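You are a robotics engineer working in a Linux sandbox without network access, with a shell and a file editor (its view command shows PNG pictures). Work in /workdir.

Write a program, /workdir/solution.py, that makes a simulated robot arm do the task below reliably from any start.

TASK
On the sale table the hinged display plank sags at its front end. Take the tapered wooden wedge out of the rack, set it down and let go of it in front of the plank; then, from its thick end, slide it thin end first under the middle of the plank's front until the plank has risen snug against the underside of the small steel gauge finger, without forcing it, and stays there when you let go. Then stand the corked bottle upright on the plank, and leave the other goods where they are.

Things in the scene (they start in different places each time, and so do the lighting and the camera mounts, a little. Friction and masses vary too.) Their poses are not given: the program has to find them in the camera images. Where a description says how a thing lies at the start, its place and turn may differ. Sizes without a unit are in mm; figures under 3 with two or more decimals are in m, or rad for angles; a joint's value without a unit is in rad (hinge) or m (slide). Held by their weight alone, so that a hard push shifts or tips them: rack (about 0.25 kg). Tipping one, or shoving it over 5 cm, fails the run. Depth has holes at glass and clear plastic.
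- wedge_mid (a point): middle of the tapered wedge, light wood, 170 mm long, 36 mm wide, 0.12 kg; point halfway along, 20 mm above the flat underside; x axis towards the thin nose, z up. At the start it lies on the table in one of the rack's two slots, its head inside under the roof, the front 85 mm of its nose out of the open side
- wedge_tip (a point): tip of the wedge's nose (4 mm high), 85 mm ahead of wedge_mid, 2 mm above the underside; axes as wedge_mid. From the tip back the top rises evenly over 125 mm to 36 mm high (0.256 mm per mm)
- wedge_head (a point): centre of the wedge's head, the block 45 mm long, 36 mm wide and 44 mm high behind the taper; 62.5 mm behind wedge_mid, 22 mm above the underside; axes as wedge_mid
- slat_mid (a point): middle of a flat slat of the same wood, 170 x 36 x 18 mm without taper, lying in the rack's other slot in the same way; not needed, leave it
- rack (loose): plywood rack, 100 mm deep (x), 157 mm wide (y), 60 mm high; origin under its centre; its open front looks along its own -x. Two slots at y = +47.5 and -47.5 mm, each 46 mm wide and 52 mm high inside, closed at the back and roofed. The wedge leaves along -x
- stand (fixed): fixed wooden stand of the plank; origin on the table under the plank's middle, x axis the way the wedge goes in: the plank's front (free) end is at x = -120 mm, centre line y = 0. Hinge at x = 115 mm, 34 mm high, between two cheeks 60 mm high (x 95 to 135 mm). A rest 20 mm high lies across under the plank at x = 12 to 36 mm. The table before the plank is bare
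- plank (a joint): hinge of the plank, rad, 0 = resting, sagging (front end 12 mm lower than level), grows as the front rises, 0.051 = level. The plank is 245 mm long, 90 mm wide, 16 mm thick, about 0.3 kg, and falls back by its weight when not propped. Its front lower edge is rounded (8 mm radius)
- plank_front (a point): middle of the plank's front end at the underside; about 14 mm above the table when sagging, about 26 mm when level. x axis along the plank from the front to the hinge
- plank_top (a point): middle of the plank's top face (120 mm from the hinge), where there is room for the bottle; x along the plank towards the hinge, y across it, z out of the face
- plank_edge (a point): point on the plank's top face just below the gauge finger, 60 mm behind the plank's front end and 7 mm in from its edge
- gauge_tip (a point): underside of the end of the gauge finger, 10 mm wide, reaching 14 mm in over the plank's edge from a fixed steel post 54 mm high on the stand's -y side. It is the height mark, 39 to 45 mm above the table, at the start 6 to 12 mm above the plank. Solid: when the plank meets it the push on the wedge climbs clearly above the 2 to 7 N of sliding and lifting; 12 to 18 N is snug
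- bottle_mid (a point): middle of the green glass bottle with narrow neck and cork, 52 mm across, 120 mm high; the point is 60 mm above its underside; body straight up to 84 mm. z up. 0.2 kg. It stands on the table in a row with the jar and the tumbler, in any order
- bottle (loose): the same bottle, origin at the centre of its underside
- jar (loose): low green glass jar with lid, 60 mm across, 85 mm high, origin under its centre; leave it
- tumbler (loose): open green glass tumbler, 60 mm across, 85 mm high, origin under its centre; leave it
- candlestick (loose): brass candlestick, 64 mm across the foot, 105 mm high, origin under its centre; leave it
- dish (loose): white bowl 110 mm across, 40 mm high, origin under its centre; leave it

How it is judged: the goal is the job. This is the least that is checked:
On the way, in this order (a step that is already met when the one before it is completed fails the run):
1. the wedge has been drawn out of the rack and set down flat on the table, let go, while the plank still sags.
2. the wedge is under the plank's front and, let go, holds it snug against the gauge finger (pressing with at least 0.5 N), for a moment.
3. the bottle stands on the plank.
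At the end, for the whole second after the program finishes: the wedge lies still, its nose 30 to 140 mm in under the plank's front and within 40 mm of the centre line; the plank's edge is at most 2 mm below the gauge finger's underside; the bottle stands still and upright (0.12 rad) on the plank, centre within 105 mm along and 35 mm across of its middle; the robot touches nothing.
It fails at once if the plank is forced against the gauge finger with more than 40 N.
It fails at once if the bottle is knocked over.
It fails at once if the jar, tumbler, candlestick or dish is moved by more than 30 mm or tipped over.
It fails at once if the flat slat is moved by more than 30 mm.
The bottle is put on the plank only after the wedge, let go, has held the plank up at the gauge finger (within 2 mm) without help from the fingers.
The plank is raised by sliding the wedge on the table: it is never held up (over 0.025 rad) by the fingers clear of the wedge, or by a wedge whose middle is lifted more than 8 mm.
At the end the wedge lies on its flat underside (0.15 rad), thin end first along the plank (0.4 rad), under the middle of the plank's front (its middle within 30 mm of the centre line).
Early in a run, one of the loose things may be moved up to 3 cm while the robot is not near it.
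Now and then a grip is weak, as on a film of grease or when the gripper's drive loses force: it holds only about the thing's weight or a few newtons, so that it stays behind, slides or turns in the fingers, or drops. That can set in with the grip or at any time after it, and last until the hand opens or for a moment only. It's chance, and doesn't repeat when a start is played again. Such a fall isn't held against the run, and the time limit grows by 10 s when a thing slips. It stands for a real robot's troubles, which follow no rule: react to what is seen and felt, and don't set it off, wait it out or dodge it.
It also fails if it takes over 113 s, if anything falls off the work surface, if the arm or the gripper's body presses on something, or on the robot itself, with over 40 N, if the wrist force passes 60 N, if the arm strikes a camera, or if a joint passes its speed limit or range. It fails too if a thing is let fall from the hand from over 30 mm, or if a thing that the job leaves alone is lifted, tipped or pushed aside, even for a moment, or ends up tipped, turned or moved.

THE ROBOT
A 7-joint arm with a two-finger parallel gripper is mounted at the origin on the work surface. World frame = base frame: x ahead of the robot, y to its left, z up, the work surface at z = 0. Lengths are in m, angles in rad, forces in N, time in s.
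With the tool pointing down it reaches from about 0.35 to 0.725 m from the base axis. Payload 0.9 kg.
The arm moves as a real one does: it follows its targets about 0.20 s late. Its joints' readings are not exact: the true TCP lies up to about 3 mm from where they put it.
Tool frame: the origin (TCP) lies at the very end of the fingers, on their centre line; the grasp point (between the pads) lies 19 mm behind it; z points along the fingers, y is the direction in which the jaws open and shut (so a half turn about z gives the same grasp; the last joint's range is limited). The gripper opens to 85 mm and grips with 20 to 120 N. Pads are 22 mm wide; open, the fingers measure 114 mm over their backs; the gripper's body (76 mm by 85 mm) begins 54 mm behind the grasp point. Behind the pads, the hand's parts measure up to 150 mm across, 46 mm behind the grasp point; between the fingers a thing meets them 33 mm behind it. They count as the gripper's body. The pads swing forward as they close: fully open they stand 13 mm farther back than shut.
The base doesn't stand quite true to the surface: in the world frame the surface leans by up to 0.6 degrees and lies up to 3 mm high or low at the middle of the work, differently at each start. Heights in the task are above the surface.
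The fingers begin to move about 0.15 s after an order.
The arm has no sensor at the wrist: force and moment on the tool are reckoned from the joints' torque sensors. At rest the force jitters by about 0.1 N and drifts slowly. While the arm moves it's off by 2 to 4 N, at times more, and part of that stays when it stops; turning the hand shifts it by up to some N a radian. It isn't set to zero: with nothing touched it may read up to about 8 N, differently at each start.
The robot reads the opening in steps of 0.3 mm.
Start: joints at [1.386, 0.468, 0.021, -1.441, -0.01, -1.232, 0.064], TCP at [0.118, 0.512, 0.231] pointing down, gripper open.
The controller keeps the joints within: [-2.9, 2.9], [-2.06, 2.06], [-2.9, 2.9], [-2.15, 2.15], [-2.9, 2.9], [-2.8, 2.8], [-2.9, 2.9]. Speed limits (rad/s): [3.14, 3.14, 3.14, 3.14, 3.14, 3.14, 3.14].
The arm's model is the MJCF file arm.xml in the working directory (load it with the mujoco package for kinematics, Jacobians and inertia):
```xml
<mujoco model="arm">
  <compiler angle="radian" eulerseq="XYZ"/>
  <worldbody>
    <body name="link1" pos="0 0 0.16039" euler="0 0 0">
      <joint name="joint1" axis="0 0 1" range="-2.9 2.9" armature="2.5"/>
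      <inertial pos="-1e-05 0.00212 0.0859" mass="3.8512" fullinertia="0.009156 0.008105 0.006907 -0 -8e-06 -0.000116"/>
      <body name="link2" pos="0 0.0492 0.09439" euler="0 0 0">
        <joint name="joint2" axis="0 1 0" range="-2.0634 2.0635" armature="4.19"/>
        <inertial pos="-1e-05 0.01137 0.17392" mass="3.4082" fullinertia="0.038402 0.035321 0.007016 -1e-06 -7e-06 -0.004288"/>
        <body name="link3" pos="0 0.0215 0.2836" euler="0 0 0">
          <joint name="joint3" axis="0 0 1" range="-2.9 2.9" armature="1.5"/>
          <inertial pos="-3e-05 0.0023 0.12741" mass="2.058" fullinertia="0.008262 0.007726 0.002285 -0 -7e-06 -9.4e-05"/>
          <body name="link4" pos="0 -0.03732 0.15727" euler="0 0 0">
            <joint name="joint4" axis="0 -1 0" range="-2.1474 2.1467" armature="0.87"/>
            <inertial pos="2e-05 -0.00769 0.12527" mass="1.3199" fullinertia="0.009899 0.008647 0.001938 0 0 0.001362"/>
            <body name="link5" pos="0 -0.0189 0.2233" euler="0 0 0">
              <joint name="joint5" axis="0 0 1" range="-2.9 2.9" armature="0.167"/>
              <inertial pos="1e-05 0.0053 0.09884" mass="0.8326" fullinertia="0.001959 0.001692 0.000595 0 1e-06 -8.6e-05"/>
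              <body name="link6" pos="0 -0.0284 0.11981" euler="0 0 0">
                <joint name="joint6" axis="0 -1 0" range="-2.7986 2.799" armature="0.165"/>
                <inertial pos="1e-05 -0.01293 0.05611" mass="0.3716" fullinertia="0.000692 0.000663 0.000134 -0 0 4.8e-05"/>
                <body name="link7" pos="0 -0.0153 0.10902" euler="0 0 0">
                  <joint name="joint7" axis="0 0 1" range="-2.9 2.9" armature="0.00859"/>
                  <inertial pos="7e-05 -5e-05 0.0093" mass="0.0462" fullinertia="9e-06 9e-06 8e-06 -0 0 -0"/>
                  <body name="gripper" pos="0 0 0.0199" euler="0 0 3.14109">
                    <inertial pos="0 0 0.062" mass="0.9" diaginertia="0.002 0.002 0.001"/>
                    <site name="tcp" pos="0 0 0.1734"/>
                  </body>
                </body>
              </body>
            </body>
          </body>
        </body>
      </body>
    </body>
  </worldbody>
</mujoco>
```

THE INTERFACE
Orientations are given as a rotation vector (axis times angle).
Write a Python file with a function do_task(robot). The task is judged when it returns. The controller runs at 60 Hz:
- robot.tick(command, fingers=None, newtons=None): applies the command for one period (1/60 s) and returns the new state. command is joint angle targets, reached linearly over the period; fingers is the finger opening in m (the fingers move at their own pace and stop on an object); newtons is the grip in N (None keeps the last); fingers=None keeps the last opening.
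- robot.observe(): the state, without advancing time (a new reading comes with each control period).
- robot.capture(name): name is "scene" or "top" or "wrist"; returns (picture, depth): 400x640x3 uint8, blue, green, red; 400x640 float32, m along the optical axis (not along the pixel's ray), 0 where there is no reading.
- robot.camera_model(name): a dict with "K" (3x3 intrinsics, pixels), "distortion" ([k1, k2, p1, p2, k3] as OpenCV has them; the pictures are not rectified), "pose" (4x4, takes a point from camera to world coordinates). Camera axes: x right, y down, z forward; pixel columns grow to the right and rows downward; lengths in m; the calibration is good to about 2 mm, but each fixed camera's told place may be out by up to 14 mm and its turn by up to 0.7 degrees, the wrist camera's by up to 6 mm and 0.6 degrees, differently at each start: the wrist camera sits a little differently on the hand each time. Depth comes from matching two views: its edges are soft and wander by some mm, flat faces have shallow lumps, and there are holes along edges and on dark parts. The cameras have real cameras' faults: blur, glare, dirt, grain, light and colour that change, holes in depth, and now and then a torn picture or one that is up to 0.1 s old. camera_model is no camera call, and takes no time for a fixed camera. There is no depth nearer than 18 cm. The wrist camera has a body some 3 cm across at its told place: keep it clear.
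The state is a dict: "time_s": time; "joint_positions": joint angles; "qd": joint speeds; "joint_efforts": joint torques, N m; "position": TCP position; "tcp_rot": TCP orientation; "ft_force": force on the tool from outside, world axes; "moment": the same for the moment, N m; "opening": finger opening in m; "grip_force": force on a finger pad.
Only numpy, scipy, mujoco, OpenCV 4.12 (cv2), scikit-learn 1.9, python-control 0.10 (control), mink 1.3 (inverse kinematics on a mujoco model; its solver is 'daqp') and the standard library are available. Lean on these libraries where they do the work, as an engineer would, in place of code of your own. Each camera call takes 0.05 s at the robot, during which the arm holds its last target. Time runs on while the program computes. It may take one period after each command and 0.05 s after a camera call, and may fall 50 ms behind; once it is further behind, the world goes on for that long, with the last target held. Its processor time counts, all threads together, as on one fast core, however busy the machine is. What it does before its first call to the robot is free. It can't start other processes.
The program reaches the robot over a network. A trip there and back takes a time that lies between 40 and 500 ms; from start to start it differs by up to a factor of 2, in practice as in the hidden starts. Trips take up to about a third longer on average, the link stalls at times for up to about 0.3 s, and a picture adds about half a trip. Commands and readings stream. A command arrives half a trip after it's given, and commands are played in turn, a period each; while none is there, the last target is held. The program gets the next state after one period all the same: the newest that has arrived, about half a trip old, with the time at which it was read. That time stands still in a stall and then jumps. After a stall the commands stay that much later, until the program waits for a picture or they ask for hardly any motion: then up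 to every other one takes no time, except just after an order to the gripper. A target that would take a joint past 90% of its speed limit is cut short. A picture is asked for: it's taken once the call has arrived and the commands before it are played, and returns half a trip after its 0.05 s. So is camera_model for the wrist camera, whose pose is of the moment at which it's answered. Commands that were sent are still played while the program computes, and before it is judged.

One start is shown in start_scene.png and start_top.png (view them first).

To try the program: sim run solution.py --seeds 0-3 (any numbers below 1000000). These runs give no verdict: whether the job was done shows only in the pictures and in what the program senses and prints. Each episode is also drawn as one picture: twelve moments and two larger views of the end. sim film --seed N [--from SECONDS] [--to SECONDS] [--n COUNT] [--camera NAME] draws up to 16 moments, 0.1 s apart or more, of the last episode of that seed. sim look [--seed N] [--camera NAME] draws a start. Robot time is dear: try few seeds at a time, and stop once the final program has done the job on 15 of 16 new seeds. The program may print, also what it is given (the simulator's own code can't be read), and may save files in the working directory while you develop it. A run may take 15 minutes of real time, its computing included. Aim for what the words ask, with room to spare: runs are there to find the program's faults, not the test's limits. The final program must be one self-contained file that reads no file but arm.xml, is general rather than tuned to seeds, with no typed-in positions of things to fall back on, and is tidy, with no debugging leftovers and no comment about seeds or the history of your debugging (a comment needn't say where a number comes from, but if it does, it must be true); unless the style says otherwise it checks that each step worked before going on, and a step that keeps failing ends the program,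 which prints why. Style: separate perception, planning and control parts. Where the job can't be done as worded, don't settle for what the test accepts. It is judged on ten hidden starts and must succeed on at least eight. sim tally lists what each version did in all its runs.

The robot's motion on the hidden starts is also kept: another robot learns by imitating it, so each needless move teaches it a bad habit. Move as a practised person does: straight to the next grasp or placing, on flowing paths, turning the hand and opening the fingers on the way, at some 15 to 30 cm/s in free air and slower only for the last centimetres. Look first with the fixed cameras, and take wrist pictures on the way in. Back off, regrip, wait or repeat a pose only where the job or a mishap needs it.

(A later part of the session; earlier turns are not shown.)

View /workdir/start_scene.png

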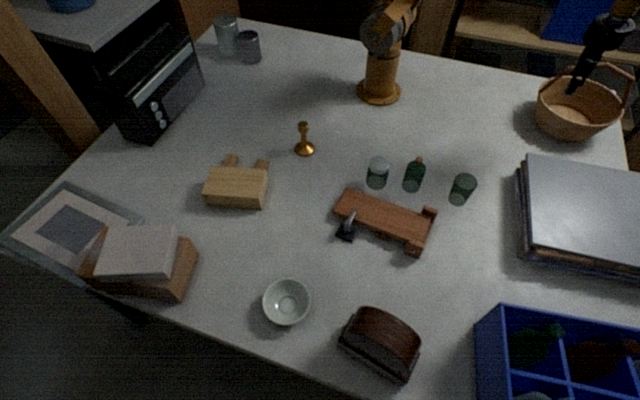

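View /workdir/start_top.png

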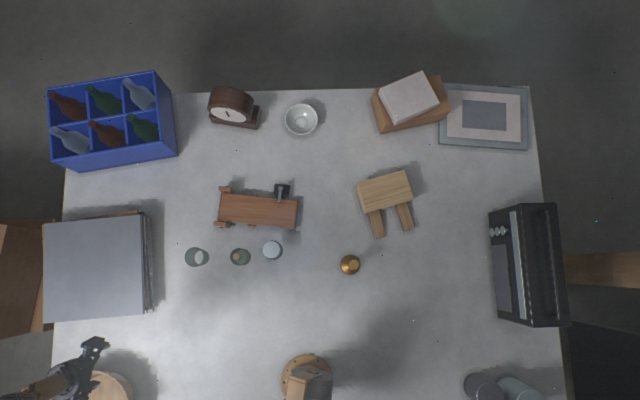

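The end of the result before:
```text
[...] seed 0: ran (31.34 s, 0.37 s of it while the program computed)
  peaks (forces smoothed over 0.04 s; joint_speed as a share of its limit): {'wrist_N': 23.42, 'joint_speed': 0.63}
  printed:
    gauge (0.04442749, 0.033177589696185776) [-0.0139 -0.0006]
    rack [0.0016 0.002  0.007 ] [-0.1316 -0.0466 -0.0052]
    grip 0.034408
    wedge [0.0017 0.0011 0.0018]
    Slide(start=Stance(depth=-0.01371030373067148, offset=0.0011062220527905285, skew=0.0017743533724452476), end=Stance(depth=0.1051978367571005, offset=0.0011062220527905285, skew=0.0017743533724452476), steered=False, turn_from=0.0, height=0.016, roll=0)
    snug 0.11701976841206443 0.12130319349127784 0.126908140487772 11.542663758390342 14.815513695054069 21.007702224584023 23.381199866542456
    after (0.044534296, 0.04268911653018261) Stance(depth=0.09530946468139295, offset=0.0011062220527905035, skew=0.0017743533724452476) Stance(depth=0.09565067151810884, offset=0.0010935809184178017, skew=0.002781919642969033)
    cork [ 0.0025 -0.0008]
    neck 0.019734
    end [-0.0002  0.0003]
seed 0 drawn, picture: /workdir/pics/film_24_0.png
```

```bash
cd /workdir; cat > pl.py <<'E'
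import pickle,sys,numpy as np,matplotlib;matplotlib.use('Agg');import matplotlib.pyplot as plt
from scipy.spatial.transform import Rotation as R
import mujoco
m=mujoco.MjModel.from_xml_path('arm.xml');d=mujoco.MjData(m)
def fk(q): d.qpos[:]=q;mujoco.mj_kinematics(m,d);return d.site_xpos[0].copy()
S=sys.argv[1:];f,a=plt.subplots(len(S),3,figsize=(20,4*len(S)),squeeze=False,width_ratios=[3,1.3,1])
for i,s in enumerate(S):
    D=pickle.load(open(f'data/r{s}.pkl','rb'));L=D['log']
    t=np.array([l[2]['time_s'] for l in L]);p=np.array([l[2]['position'] for l in L]);F=np.array([l[2]['ft_force'] for l in L]);c=np.array([fk(l[0]) for l in L])
    a[i,0].plot(t,F,lw=.6);a[i,0].plot(t,[l[2]['opening']*300 for l in L],'k');a[i,0].plot(t,[l[2]['grip_force']/3 for l in L],'y')
    tu,k=np.unique(t,return_index=True);a[i,0].plot(tu[4:],np.linalg.norm(p[k][4:]-p[k][:-4],axis=1)/(tu[4:]-tu[:-4])*100,'m');a[i,0].grid();a[i,0].set_title(s)
    k=np.array(['advance' in l[3] for l in L])
    if k.any():
        i0=np.argmax(k);i1=i0+np.argmin(k[i0:]);u=-R.from_rotvec(L[i1-1][2]['tcp_rot']).as_matrix()[:,0];k=slice(i0,i1+20)
        a[i,1].plot(t[k],-F[k]@u,t[k],F[k][:,2]);a[i,1].plot(t[k],((p[k]-p[i1-1])@u*1000).clip(-15),t[k],((c[k]-p[i1-1])@u*1000).clip(-15));a[i,1].grid()
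        a[i,2].plot((p[k]-p[i1-1])@u*1000,-F[k]@u,'.-',ms=2);a[i,2].set_xlim(-15,2);a[i,2].grid()
plt.tight_layout();plt.savefig('m.png',dpi=85)
E
python pl.py 0; python -c "
import pickle,cv2,numpy as np
D=pickle.load(open('data/r0.pkl','rb'));im=[p[1][0] for p in D['pics'] if p[0]=='wrist'][2:8]
cv2.imwrite('m0.png',np.vstack([np.hstack(im[:3]),np.hstack(im[3:6])]))"
```

View /workdir/m.png

View /workdir/m0.png

View /workdir/pics/film_24_0.png

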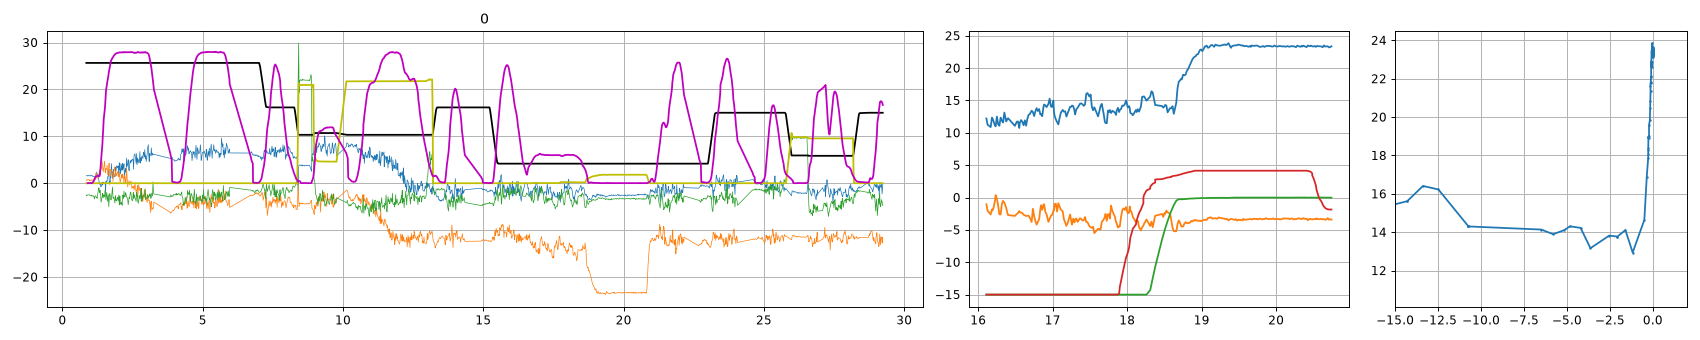

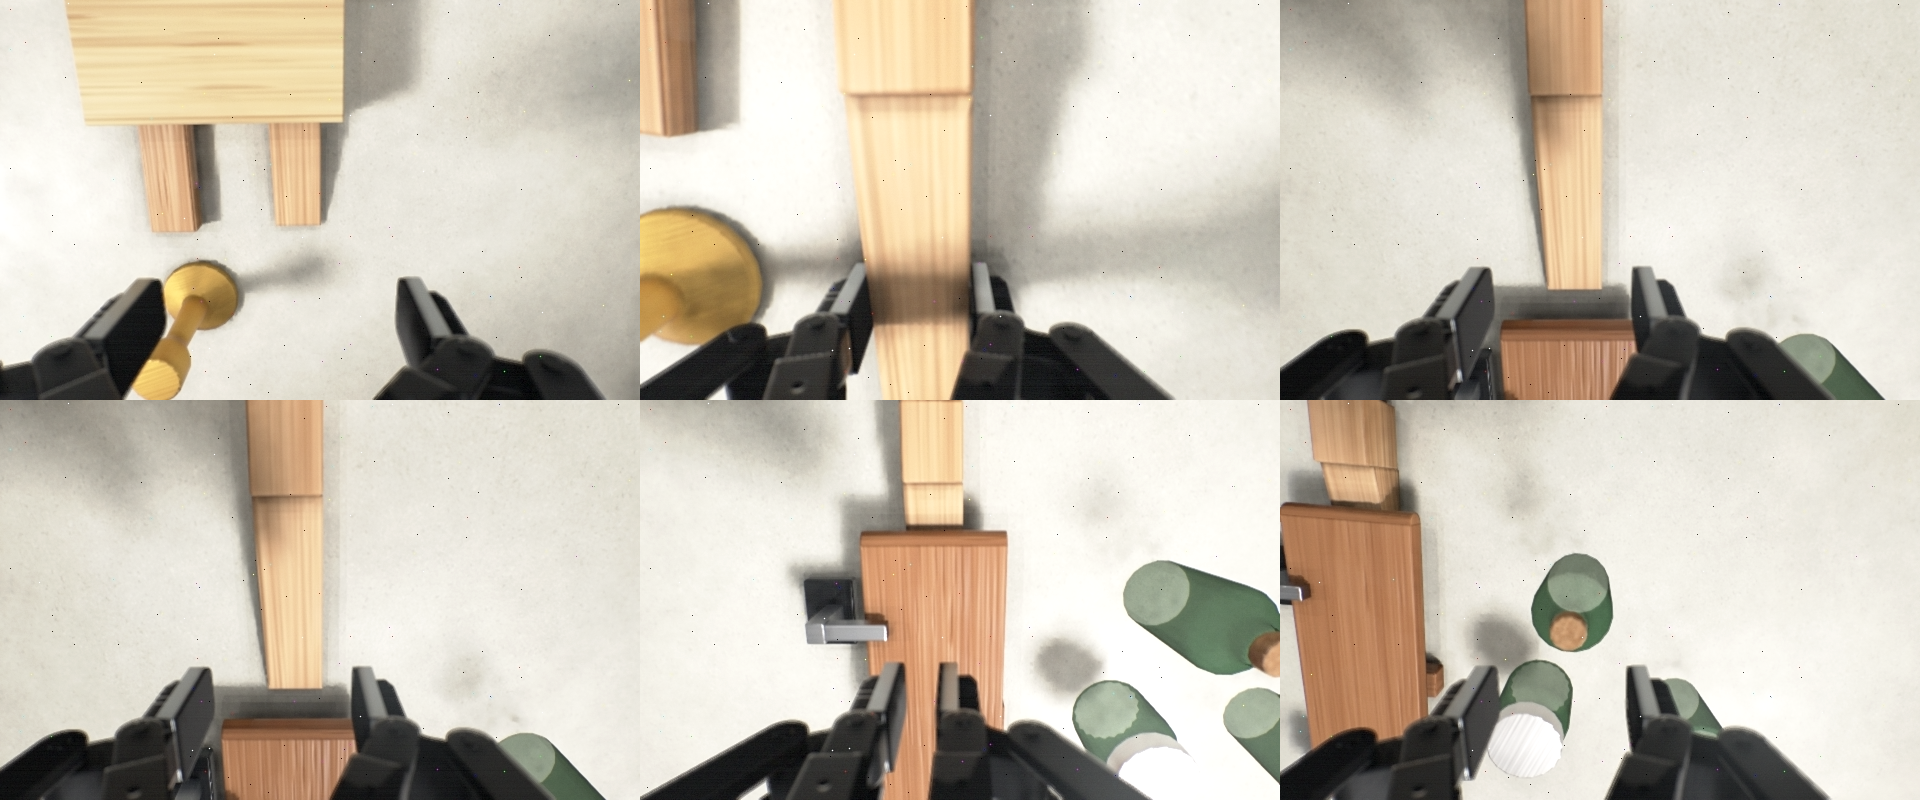

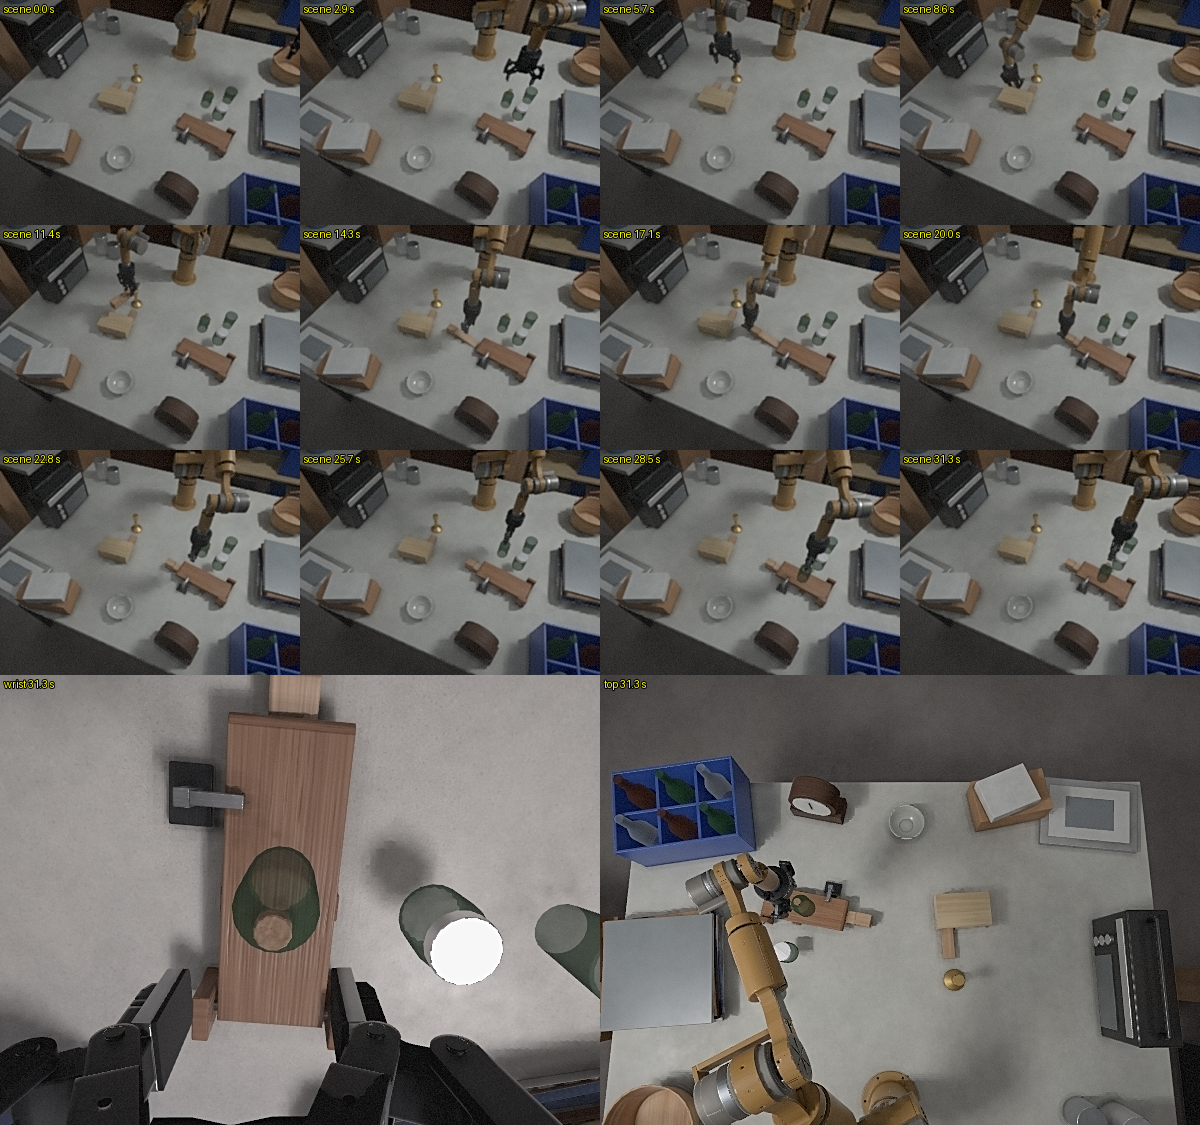

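```bash
cd /workdir; cat > z.py <<'E'
import pickle,sys,numpy as np,mujoco
np.set_printoptions(precision=2,suppress=True,linewidth=170)
m=mujoco.MjModel.from_xml_path('arm.xml');d=mujoco.MjData(m)
def fk(q): d.qpos[:]=q;mujoco.mj_kinematics(m,d);return d.site_xpos[0].copy()
D=pickle.load(open(f'data/r{sys.argv[1]}.pkl','rb'));pl=D['plane'];a,b,n=map(float,sys.argv[2:5])
for i,(q,f,s,st) in enumerate(D['log']):
    if a<s['time_s']<b and i%n==0:
        c=fk(q);p=s['position'];print(round(s['time_s'],2),'cmd h %.1f meas h %.1f'%((c[2]-c[:2]@pl[:2]-pl[2])*1e3,(p[2]-p[:2]@pl[:2]-pl[2])*1e3),p[:2]*1e3,s['ft_force'],s['moment'],'open %.1f grip %.1f'%(s['opening']*1e3,s['grip_force']),st[-25:])
E
python z.py 0 8.1 10.3 4; echo; python z.py 0 12.9 13.5 3; echo; python z.py 0 25.7 26.8 5; echo;python z.py 0 27.9 28.6 3
```

```text
8.15 cmd h 2.8 meas h 7.1 [ 455.09 -262.5 ] [ 6.53 -4.1  -1.44] [-0.78 -1.1  -0.35] open 53.9 grip 0.0 ch_wedge/carry_wedge/grip
8.22 cmd h 2.8 meas h 5.1 [ 455.2  -262.28] [ 5.4  -4.55 -0.6 ] [-0.79 -0.9  -0.3 ] open 53.9 grip 0.0 ch_wedge/carry_wedge/grip
8.3 cmd h 2.8 meas h 4.1 [ 455.3  -262.15] [ 5.44 -4.82 -0.53] [-0.83 -0.9  -0.3 ] open 49.3 grip 0.0 ch_wedge/carry_wedge/grip
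8.35 cmd h 2.8 meas h 3.7 [ 455.37 -262.1 ] [ 5.41 -5.55  0.02] [-0.94 -0.93 -0.32] open 42.0 grip 0.0 ch_wedge/carry_wedge/grip
8.42 cmd h 2.8 meas h 3.8 [ 455.66 -262.31] [ 3.55 -3.41 29.87] [-0.45 -0.58 -0.28] open 34.4 grip 64.2 ch_wedge/carry_wedge/grip
8.5 cmd h 2.8 meas h 3.8 [ 455.66 -262.28] [ 3.94 -4.27 21.92] [-0.63 -0.64 -0.3 ] open 34.4 grip 62.8 ch_wedge/carry_wedge/grip
8.56 cmd h 2.8 meas h 3.8 [ 455.65 -262.28] [ 3.88 -4.25 22.12] [-0.61 -0.64 -0.29] open 34.4 grip 62.8 _wedge/carry_wedge/follow
8.61 cmd h 2.9 meas h 3.8 [ 455.67 -262.27] [ 3.75 -4.39 22.06] [-0.63 -0.64 -0.29] open 34.4 grip 62.8 _wedge/carry_wedge/follow
8.68 cmd h 3.4 meas h 3.8 [ 455.65 -262.3 ] [ 3.73 -4.34 21.96] [-0.62 -0.63 -0.3 ] open 34.4 grip 62.8 _wedge/carry_wedge/follow
8.77 cmd h 4.5 meas h 3.8 [ 455.65 -262.3 ] [ 3.79 -4.36 21.95] [-0.62 -0.64 -0.29] open 34.4 grip 62.8 _wedge/carry_wedge/follow
8.83 cmd h 4.9 meas h 3.8 [ 455.66 -262.29] [ 3.37 -4.13 22.55] [-0.57 -0.56 -0.3 ] open 34.4 grip 62.8 _wedge/carry_wedge/follow
8.88 cmd h 4.9 meas h 3.8 [ 455.67 -262.3 ] [ 2.56 -3.67 22.54] [-0.47 -0.39 -0.29] open 34.4 grip 62.9 _wedge/carry_wedge/follow
8.96 cmd h 5.0 meas h 2.5 [ 454.46 -261.73] [ 7.06 -6.51  1.26] [-1.1  -1.06 -0.32] open 35.4 grip 27.3 _wedge/carry_wedge/follow
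9.03 cmd h 5.0 meas h 1.5 [ 449.51 -260.86] [ 6.87 -5.49 -2.41] [-1.09 -1.09 -0.35] open 35.7 grip 15.6 _wedge/carry_wedge/follow
9.09 cmd h 5.1 meas h 1.6 [ 442.98 -261.48] [ 7.7  -3.25 -3.64] [-0.7  -1.29 -0.39] open 35.7 grip 14.1 _wedge/carry_wedge/follow
9.16 cmd h 5.1 meas h 2.2 [ 435.86 -263.31] [ 8.39 -2.65 -3.4 ] [-0.58 -1.39 -0.42] open 35.7 grip 14.0 _wedge/carry_wedge/follow
9.23 cmd h 5.2 meas h 2.8 [ 427.86 -265.82] [ 6.97 -3.42 -3.8 ] [-0.73 -1.16 -0.36] open 35.7 grip 13.9 _wedge/carry_wedge/follow
9.3 cmd h 5.2 meas h 3.1 [ 420.55 -268.18] [ 8.23 -3.43 -3.85] [-0.72 -1.38 -0.41] open 35.7 grip 13.9 _wedge/carry_wedge/follow
9.35 cmd h 5.2 meas h 3.2 [ 414.98 -270.03] [ 9.84 -3.03 -4.86] [-0.68 -1.63 -0.48] open 35.7 grip 13.9 _wedge/carry_wedge/follow
9.43 cmd h 5.3 meas h 3.3 [ 405.6  -273.24] [ 5.8  -2.98 -3.59] [-0.64 -0.95 -0.29] open 35.7 grip 13.9 _wedge/carry_wedge/follow
9.45 cmd h 7.3 meas h 3.3 [ 403.74 -273.88] [ 7.66 -3.3  -3.26] [-0.68 -1.28 -0.38] open 35.7 grip 13.9 _wedge/carry_wedge/follow
9.57 cmd h 11.9 meas h 3.4 [ 390.47 -278.09] [ 6.46 -2.89 -3.18] [-0.6  -1.07 -0.32] open 35.7 grip 13.9 _wedge/carry_wedge/follow
9.62 cmd h 15.6 meas h 3.5 [ 383.74 -279.81] [ 8.17 -2.47 -3.53] [-0.55 -1.36 -0.4 ] open 35.7 grip 13.9 _wedge/carry_wedge/follow
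9.68 cmd h 17.1 meas h 3.6 [ 377.39 -281.17] [ 7.7  -4.25 -4.17] [-0.87 -1.3  -0.39] open 35.7 grip 13.8 _wedge/carry_wedge/follow
9.77 cmd h 17.4 meas h 4.4 [ 369.22 -282.82] [ 5.84 -3.47 -3.08] [-0.7  -1.02 -0.3 ] open 35.7 grip 13.8 _wedge/carry_wedge/follow
10.17 cmd h 17.8 meas h 16.7 [ 352.09 -285.81] [ 8.41 -1.85 -4.35] [-0.49 -1.38 -0.42] open 34.4 grip 65.2 _wedge/carry_wedge/follow
10.24 cmd h 19.9 meas h 16.9 [ 351.54 -285.69] [ 8.11 -2.9  -4.53] [-0.66 -1.3  -0.41] open 34.4 grip 65.2 _wedge/carry_wedge/follow

12.96 cmd h 2.9 meas h 13.3 [503.37  63.86] [ -0.68 -12.92  -2.67] [-2.12  0.18 -0.59] open 34.4 grip 65.3 /fetch_wedge/release
13.0 cmd h 2.9 meas h 11.0 [503.42  64.19] [ -0.11 -10.71   1.44] [-2.15  0.16 -0.49] open 34.4 grip 65.8 /fetch_wedge/release
13.06 cmd h 2.9 meas h 8.7 [503.6   64.57] [ -0.1  -10.98   5.22] [-2.6   0.28 -0.55] open 34.4 grip 66.3 /fetch_wedge/release
13.11 cmd h 2.9 meas h 7.3 [503.68  64.74] [ -1.33 -10.7    3.93] [-2.44  0.54 -0.62] open 34.4 grip 66.1 /fetch_wedge/release
13.15 cmd h 2.9 meas h 6.4 [503.63  64.88] [ -0.99 -10.35   5.05] [-2.52  0.51 -0.59] open 34.4 grip 66.3 /fetch_wedge/release
13.19 cmd h 2.9 meas h 5.8 [503.68  64.96] [ -0.72 -11.28   3.49] [-2.53  0.33 -0.49] open 34.9 grip 45.3 /fetch_wedge/release
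13.26 cmd h 3.1 meas h 4.8 [503.61  65.  ] [ -2.04 -12.75  -2.49] [-2.13  0.47 -0.6 ] open 43.8 grip 0.0 look_at_wedge/move/follow
13.28 cmd h 3.7 meas h 4.4 [503.38  64.94] [ -1.88 -13.82  -2.14] [-2.29  0.4  -0.64] open 47.6 grip 0.0 look_at_wedge/move/follow
13.35 cmd h 5.5 meas h 3.8 [502.96  64.86] [ -2.96 -12.7   -1.2 ] [-2.14  0.57 -0.62] open 53.9 grip 0.0 look_at_wedge/move/follow
13.41 cmd h 8.9 meas h 3.5 [502.89  64.85] [ -3.46 -12.08  -1.23] [-2.    0.64 -0.6 ] open 53.9 grip 0.0 look_at_wedge/move/follow
13.44 cmd h 14.2 meas h 3.4 [502.89  64.83] [ -3.73 -11.56  -1.47] [-1.96  0.69 -0.58] open 53.9 grip 0.0 look_at_wedge/move/follow

25.72 cmd h 100.0 meas h 103.0 [366.04 209.94] [ -1.71 -11.27   0.76] [-1.96  0.22 -0.55] open 50.1 grip 0.0 /stand_bottle/grip
25.78 cmd h 100.0 meas h 101.8 [366.24 209.76] [ -1.16 -11.23   0.69] [-1.95  0.18 -0.54] open 48.6 grip 0.0 /stand_bottle/grip
25.78 cmd h 100.0 meas h 101.8 [366.24 209.76] [ -1.16 -11.23   0.69] [-1.95  0.18 -0.54] open 48.6 grip 0.0 /stand_bottle/grip
25.98 cmd h 100.0 meas h 100.6 [366.57 209.45] [ -2.67 -12.08  10.43] [-2.06  0.51 -0.55] open 19.7 grip 32.2 /stand_bottle/grip
26.06 cmd h 100.0 meas h 100.6 [366.6  209.44] [ -1.9  -11.24   9.71] [-1.91  0.32 -0.53] open 19.7 grip 29.5 /stand_bottle/grip
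26.14 cmd h 100.5 meas h 100.6 [366.61 209.45] [ -1.91 -11.35   9.63] [-1.94  0.34 -0.54] open 19.7 grip 29.5 /stand_bottle/follow
26.23 cmd h 103.5 meas h 100.6 [366.62 209.46] [ -2.   -11.34   9.78] [-1.95  0.36 -0.54] open 19.7 grip 29.5 /stand_bottle/follow
26.32 cmd h 110.7 meas h 100.6 [366.62 209.44] [ -2.11 -11.51   9.65] [-1.96  0.38 -0.54] open 19.7 grip 29.5 /stand_bottle/follow
26.4 cmd h 119.1 meas h 100.6 [366.62 209.44] [ -2.16 -11.42   9.72] [-1.96  0.38 -0.54] open 19.7 grip 29.5 /stand_bottle/follow
26.47 cmd h 127.1 meas h 100.6 [366.62 209.46] [ -2.   -11.5    9.68] [-1.96  0.38 -0.54] open 19.7 grip 29.5 /stand_bottle/follow
26.57 cmd h 133.9 meas h 100.7 [366.44 209.33] [ -0.25 -11.07   4.28] [-1.87  0.04 -0.55] open 19.7 grip 29.0 /stand_bottle/follow
26.64 cmd h 139.3 meas h 102.2 [364.67 207.91] [ -1.55 -11.84  -6.12] [-1.92  0.37 -0.52] open 19.5 grip 28.6 /stand_bottle/follow
26.73 cmd h 143.7 meas h 109.0 [367.65 208.35] [ -1.2  -13.54  -6.9 ] [-2.2   0.35 -0.58] open 19.5 grip 28.7 /stand_bottle/follow
26.78 cmd h 147.4 meas h 113.9 [372.31 209.71] [ -2.05 -12.8   -5.48] [-2.07  0.47 -0.58] open 19.5 grip 28.7 /stand_bottle/follow

27.93 cmd h 144.1 meas h 151.7 [535.62 243.36] [ -2.93 -11.34  -3.96] [-1.88  0.6  -0.57] open 19.5 grip 28.7 /stand_bottle/release
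27.99 cmd h 144.1 meas h 149.6 [535.83 243.26] [ -2.48 -12.02  -3.4 ] [-2.02  0.49 -0.58] open 19.5 grip 28.7 /stand_bottle/release
28.04 cmd h 144.1 meas h 148.0 [536.18 243.37] [ -0.99 -11.62  -2.65] [-1.96  0.2  -0.53] open 19.5 grip 28.7 /stand_bottle/release
28.09 cmd h 144.1 meas h 146.7 [536.85 243.62] [ -0.16 -11.6   -3.54] [-1.96  0.1  -0.53] open 19.5 grip 28.7 /stand_bottle/release
28.13 cmd h 144.1 meas h 146.0 [537.23 243.82] [ -1.48 -10.81  -3.08] [-1.83  0.29 -0.51] open 19.5 grip 28.7 /stand_bottle/release
28.19 cmd h 144.1 meas h 145.3 [537.58 243.95] [ -1.38 -11.72  -4.22] [-1.93  0.32 -0.55] open 21.0 grip 7.5 /stand_bottle/release
28.24 cmd h 144.2 meas h 145.1 [537.83 244.05] [ -1.8  -11.65  -3.01] [-1.92  0.43 -0.55] open 28.1 grip 0.0 /stand_bottle/follow
28.3 cmd h 144.8 meas h 144.9 [538.05 244.11] [ -1.54 -11.35  -2.06] [-1.91  0.36 -0.54] open 36.7 grip 0.0 /stand_bottle/follow
28.35 cmd h 146.6 meas h 144.8 [538.16 244.15] [ -1.   -11.81  -1.73] [-1.97  0.24 -0.55] open 44.0 grip 0.0 /stand_bottle/follow
28.39 cmd h 150.1 meas h 144.7 [538.22 244.16] [ -0.8  -11.61  -1.74] [-1.94  0.2  -0.53] open 49.3 grip 0.0 /stand_bottle/follow
28.42 cmd h 155.3 meas h 144.7 [538.25 244.19] [ -1.08 -11.55  -1.63] [-1.96  0.25 -0.55] open 49.8 grip 0.0 /stand_bottle/follow
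28.42 cmd h 162.3 meas h 144.7 [538.25 244.19] [ -1.08 -11.55  -1.63] [-1.96  0.25 -0.55] open 49.8 grip 0.0 /stand_bottle/follow
28.42 cmd h 171.1 meas h 144.7 [538.25 244.19] [ -1.08 -11.55  -1.63] [-1.96  0.25 -0.55] open 49.8 grip 0.0 /stand_bottle/follow
28.42 cmd h 181.1 meas h 144.7 [538.25 244.19] [ -1.08 -11.55  -1.63] [-1.96  0.25 -0.55] open 49.8 grip 0.0 /stand_bottle/follow
28.42 cmd h 191.2 meas h 144.7 [538.25 244.19] [ -1.08 -11.55  -1.63] [-1.96  0.25 -0.55] open 49.8 grip 0.0 /stand_bottle/follow
```

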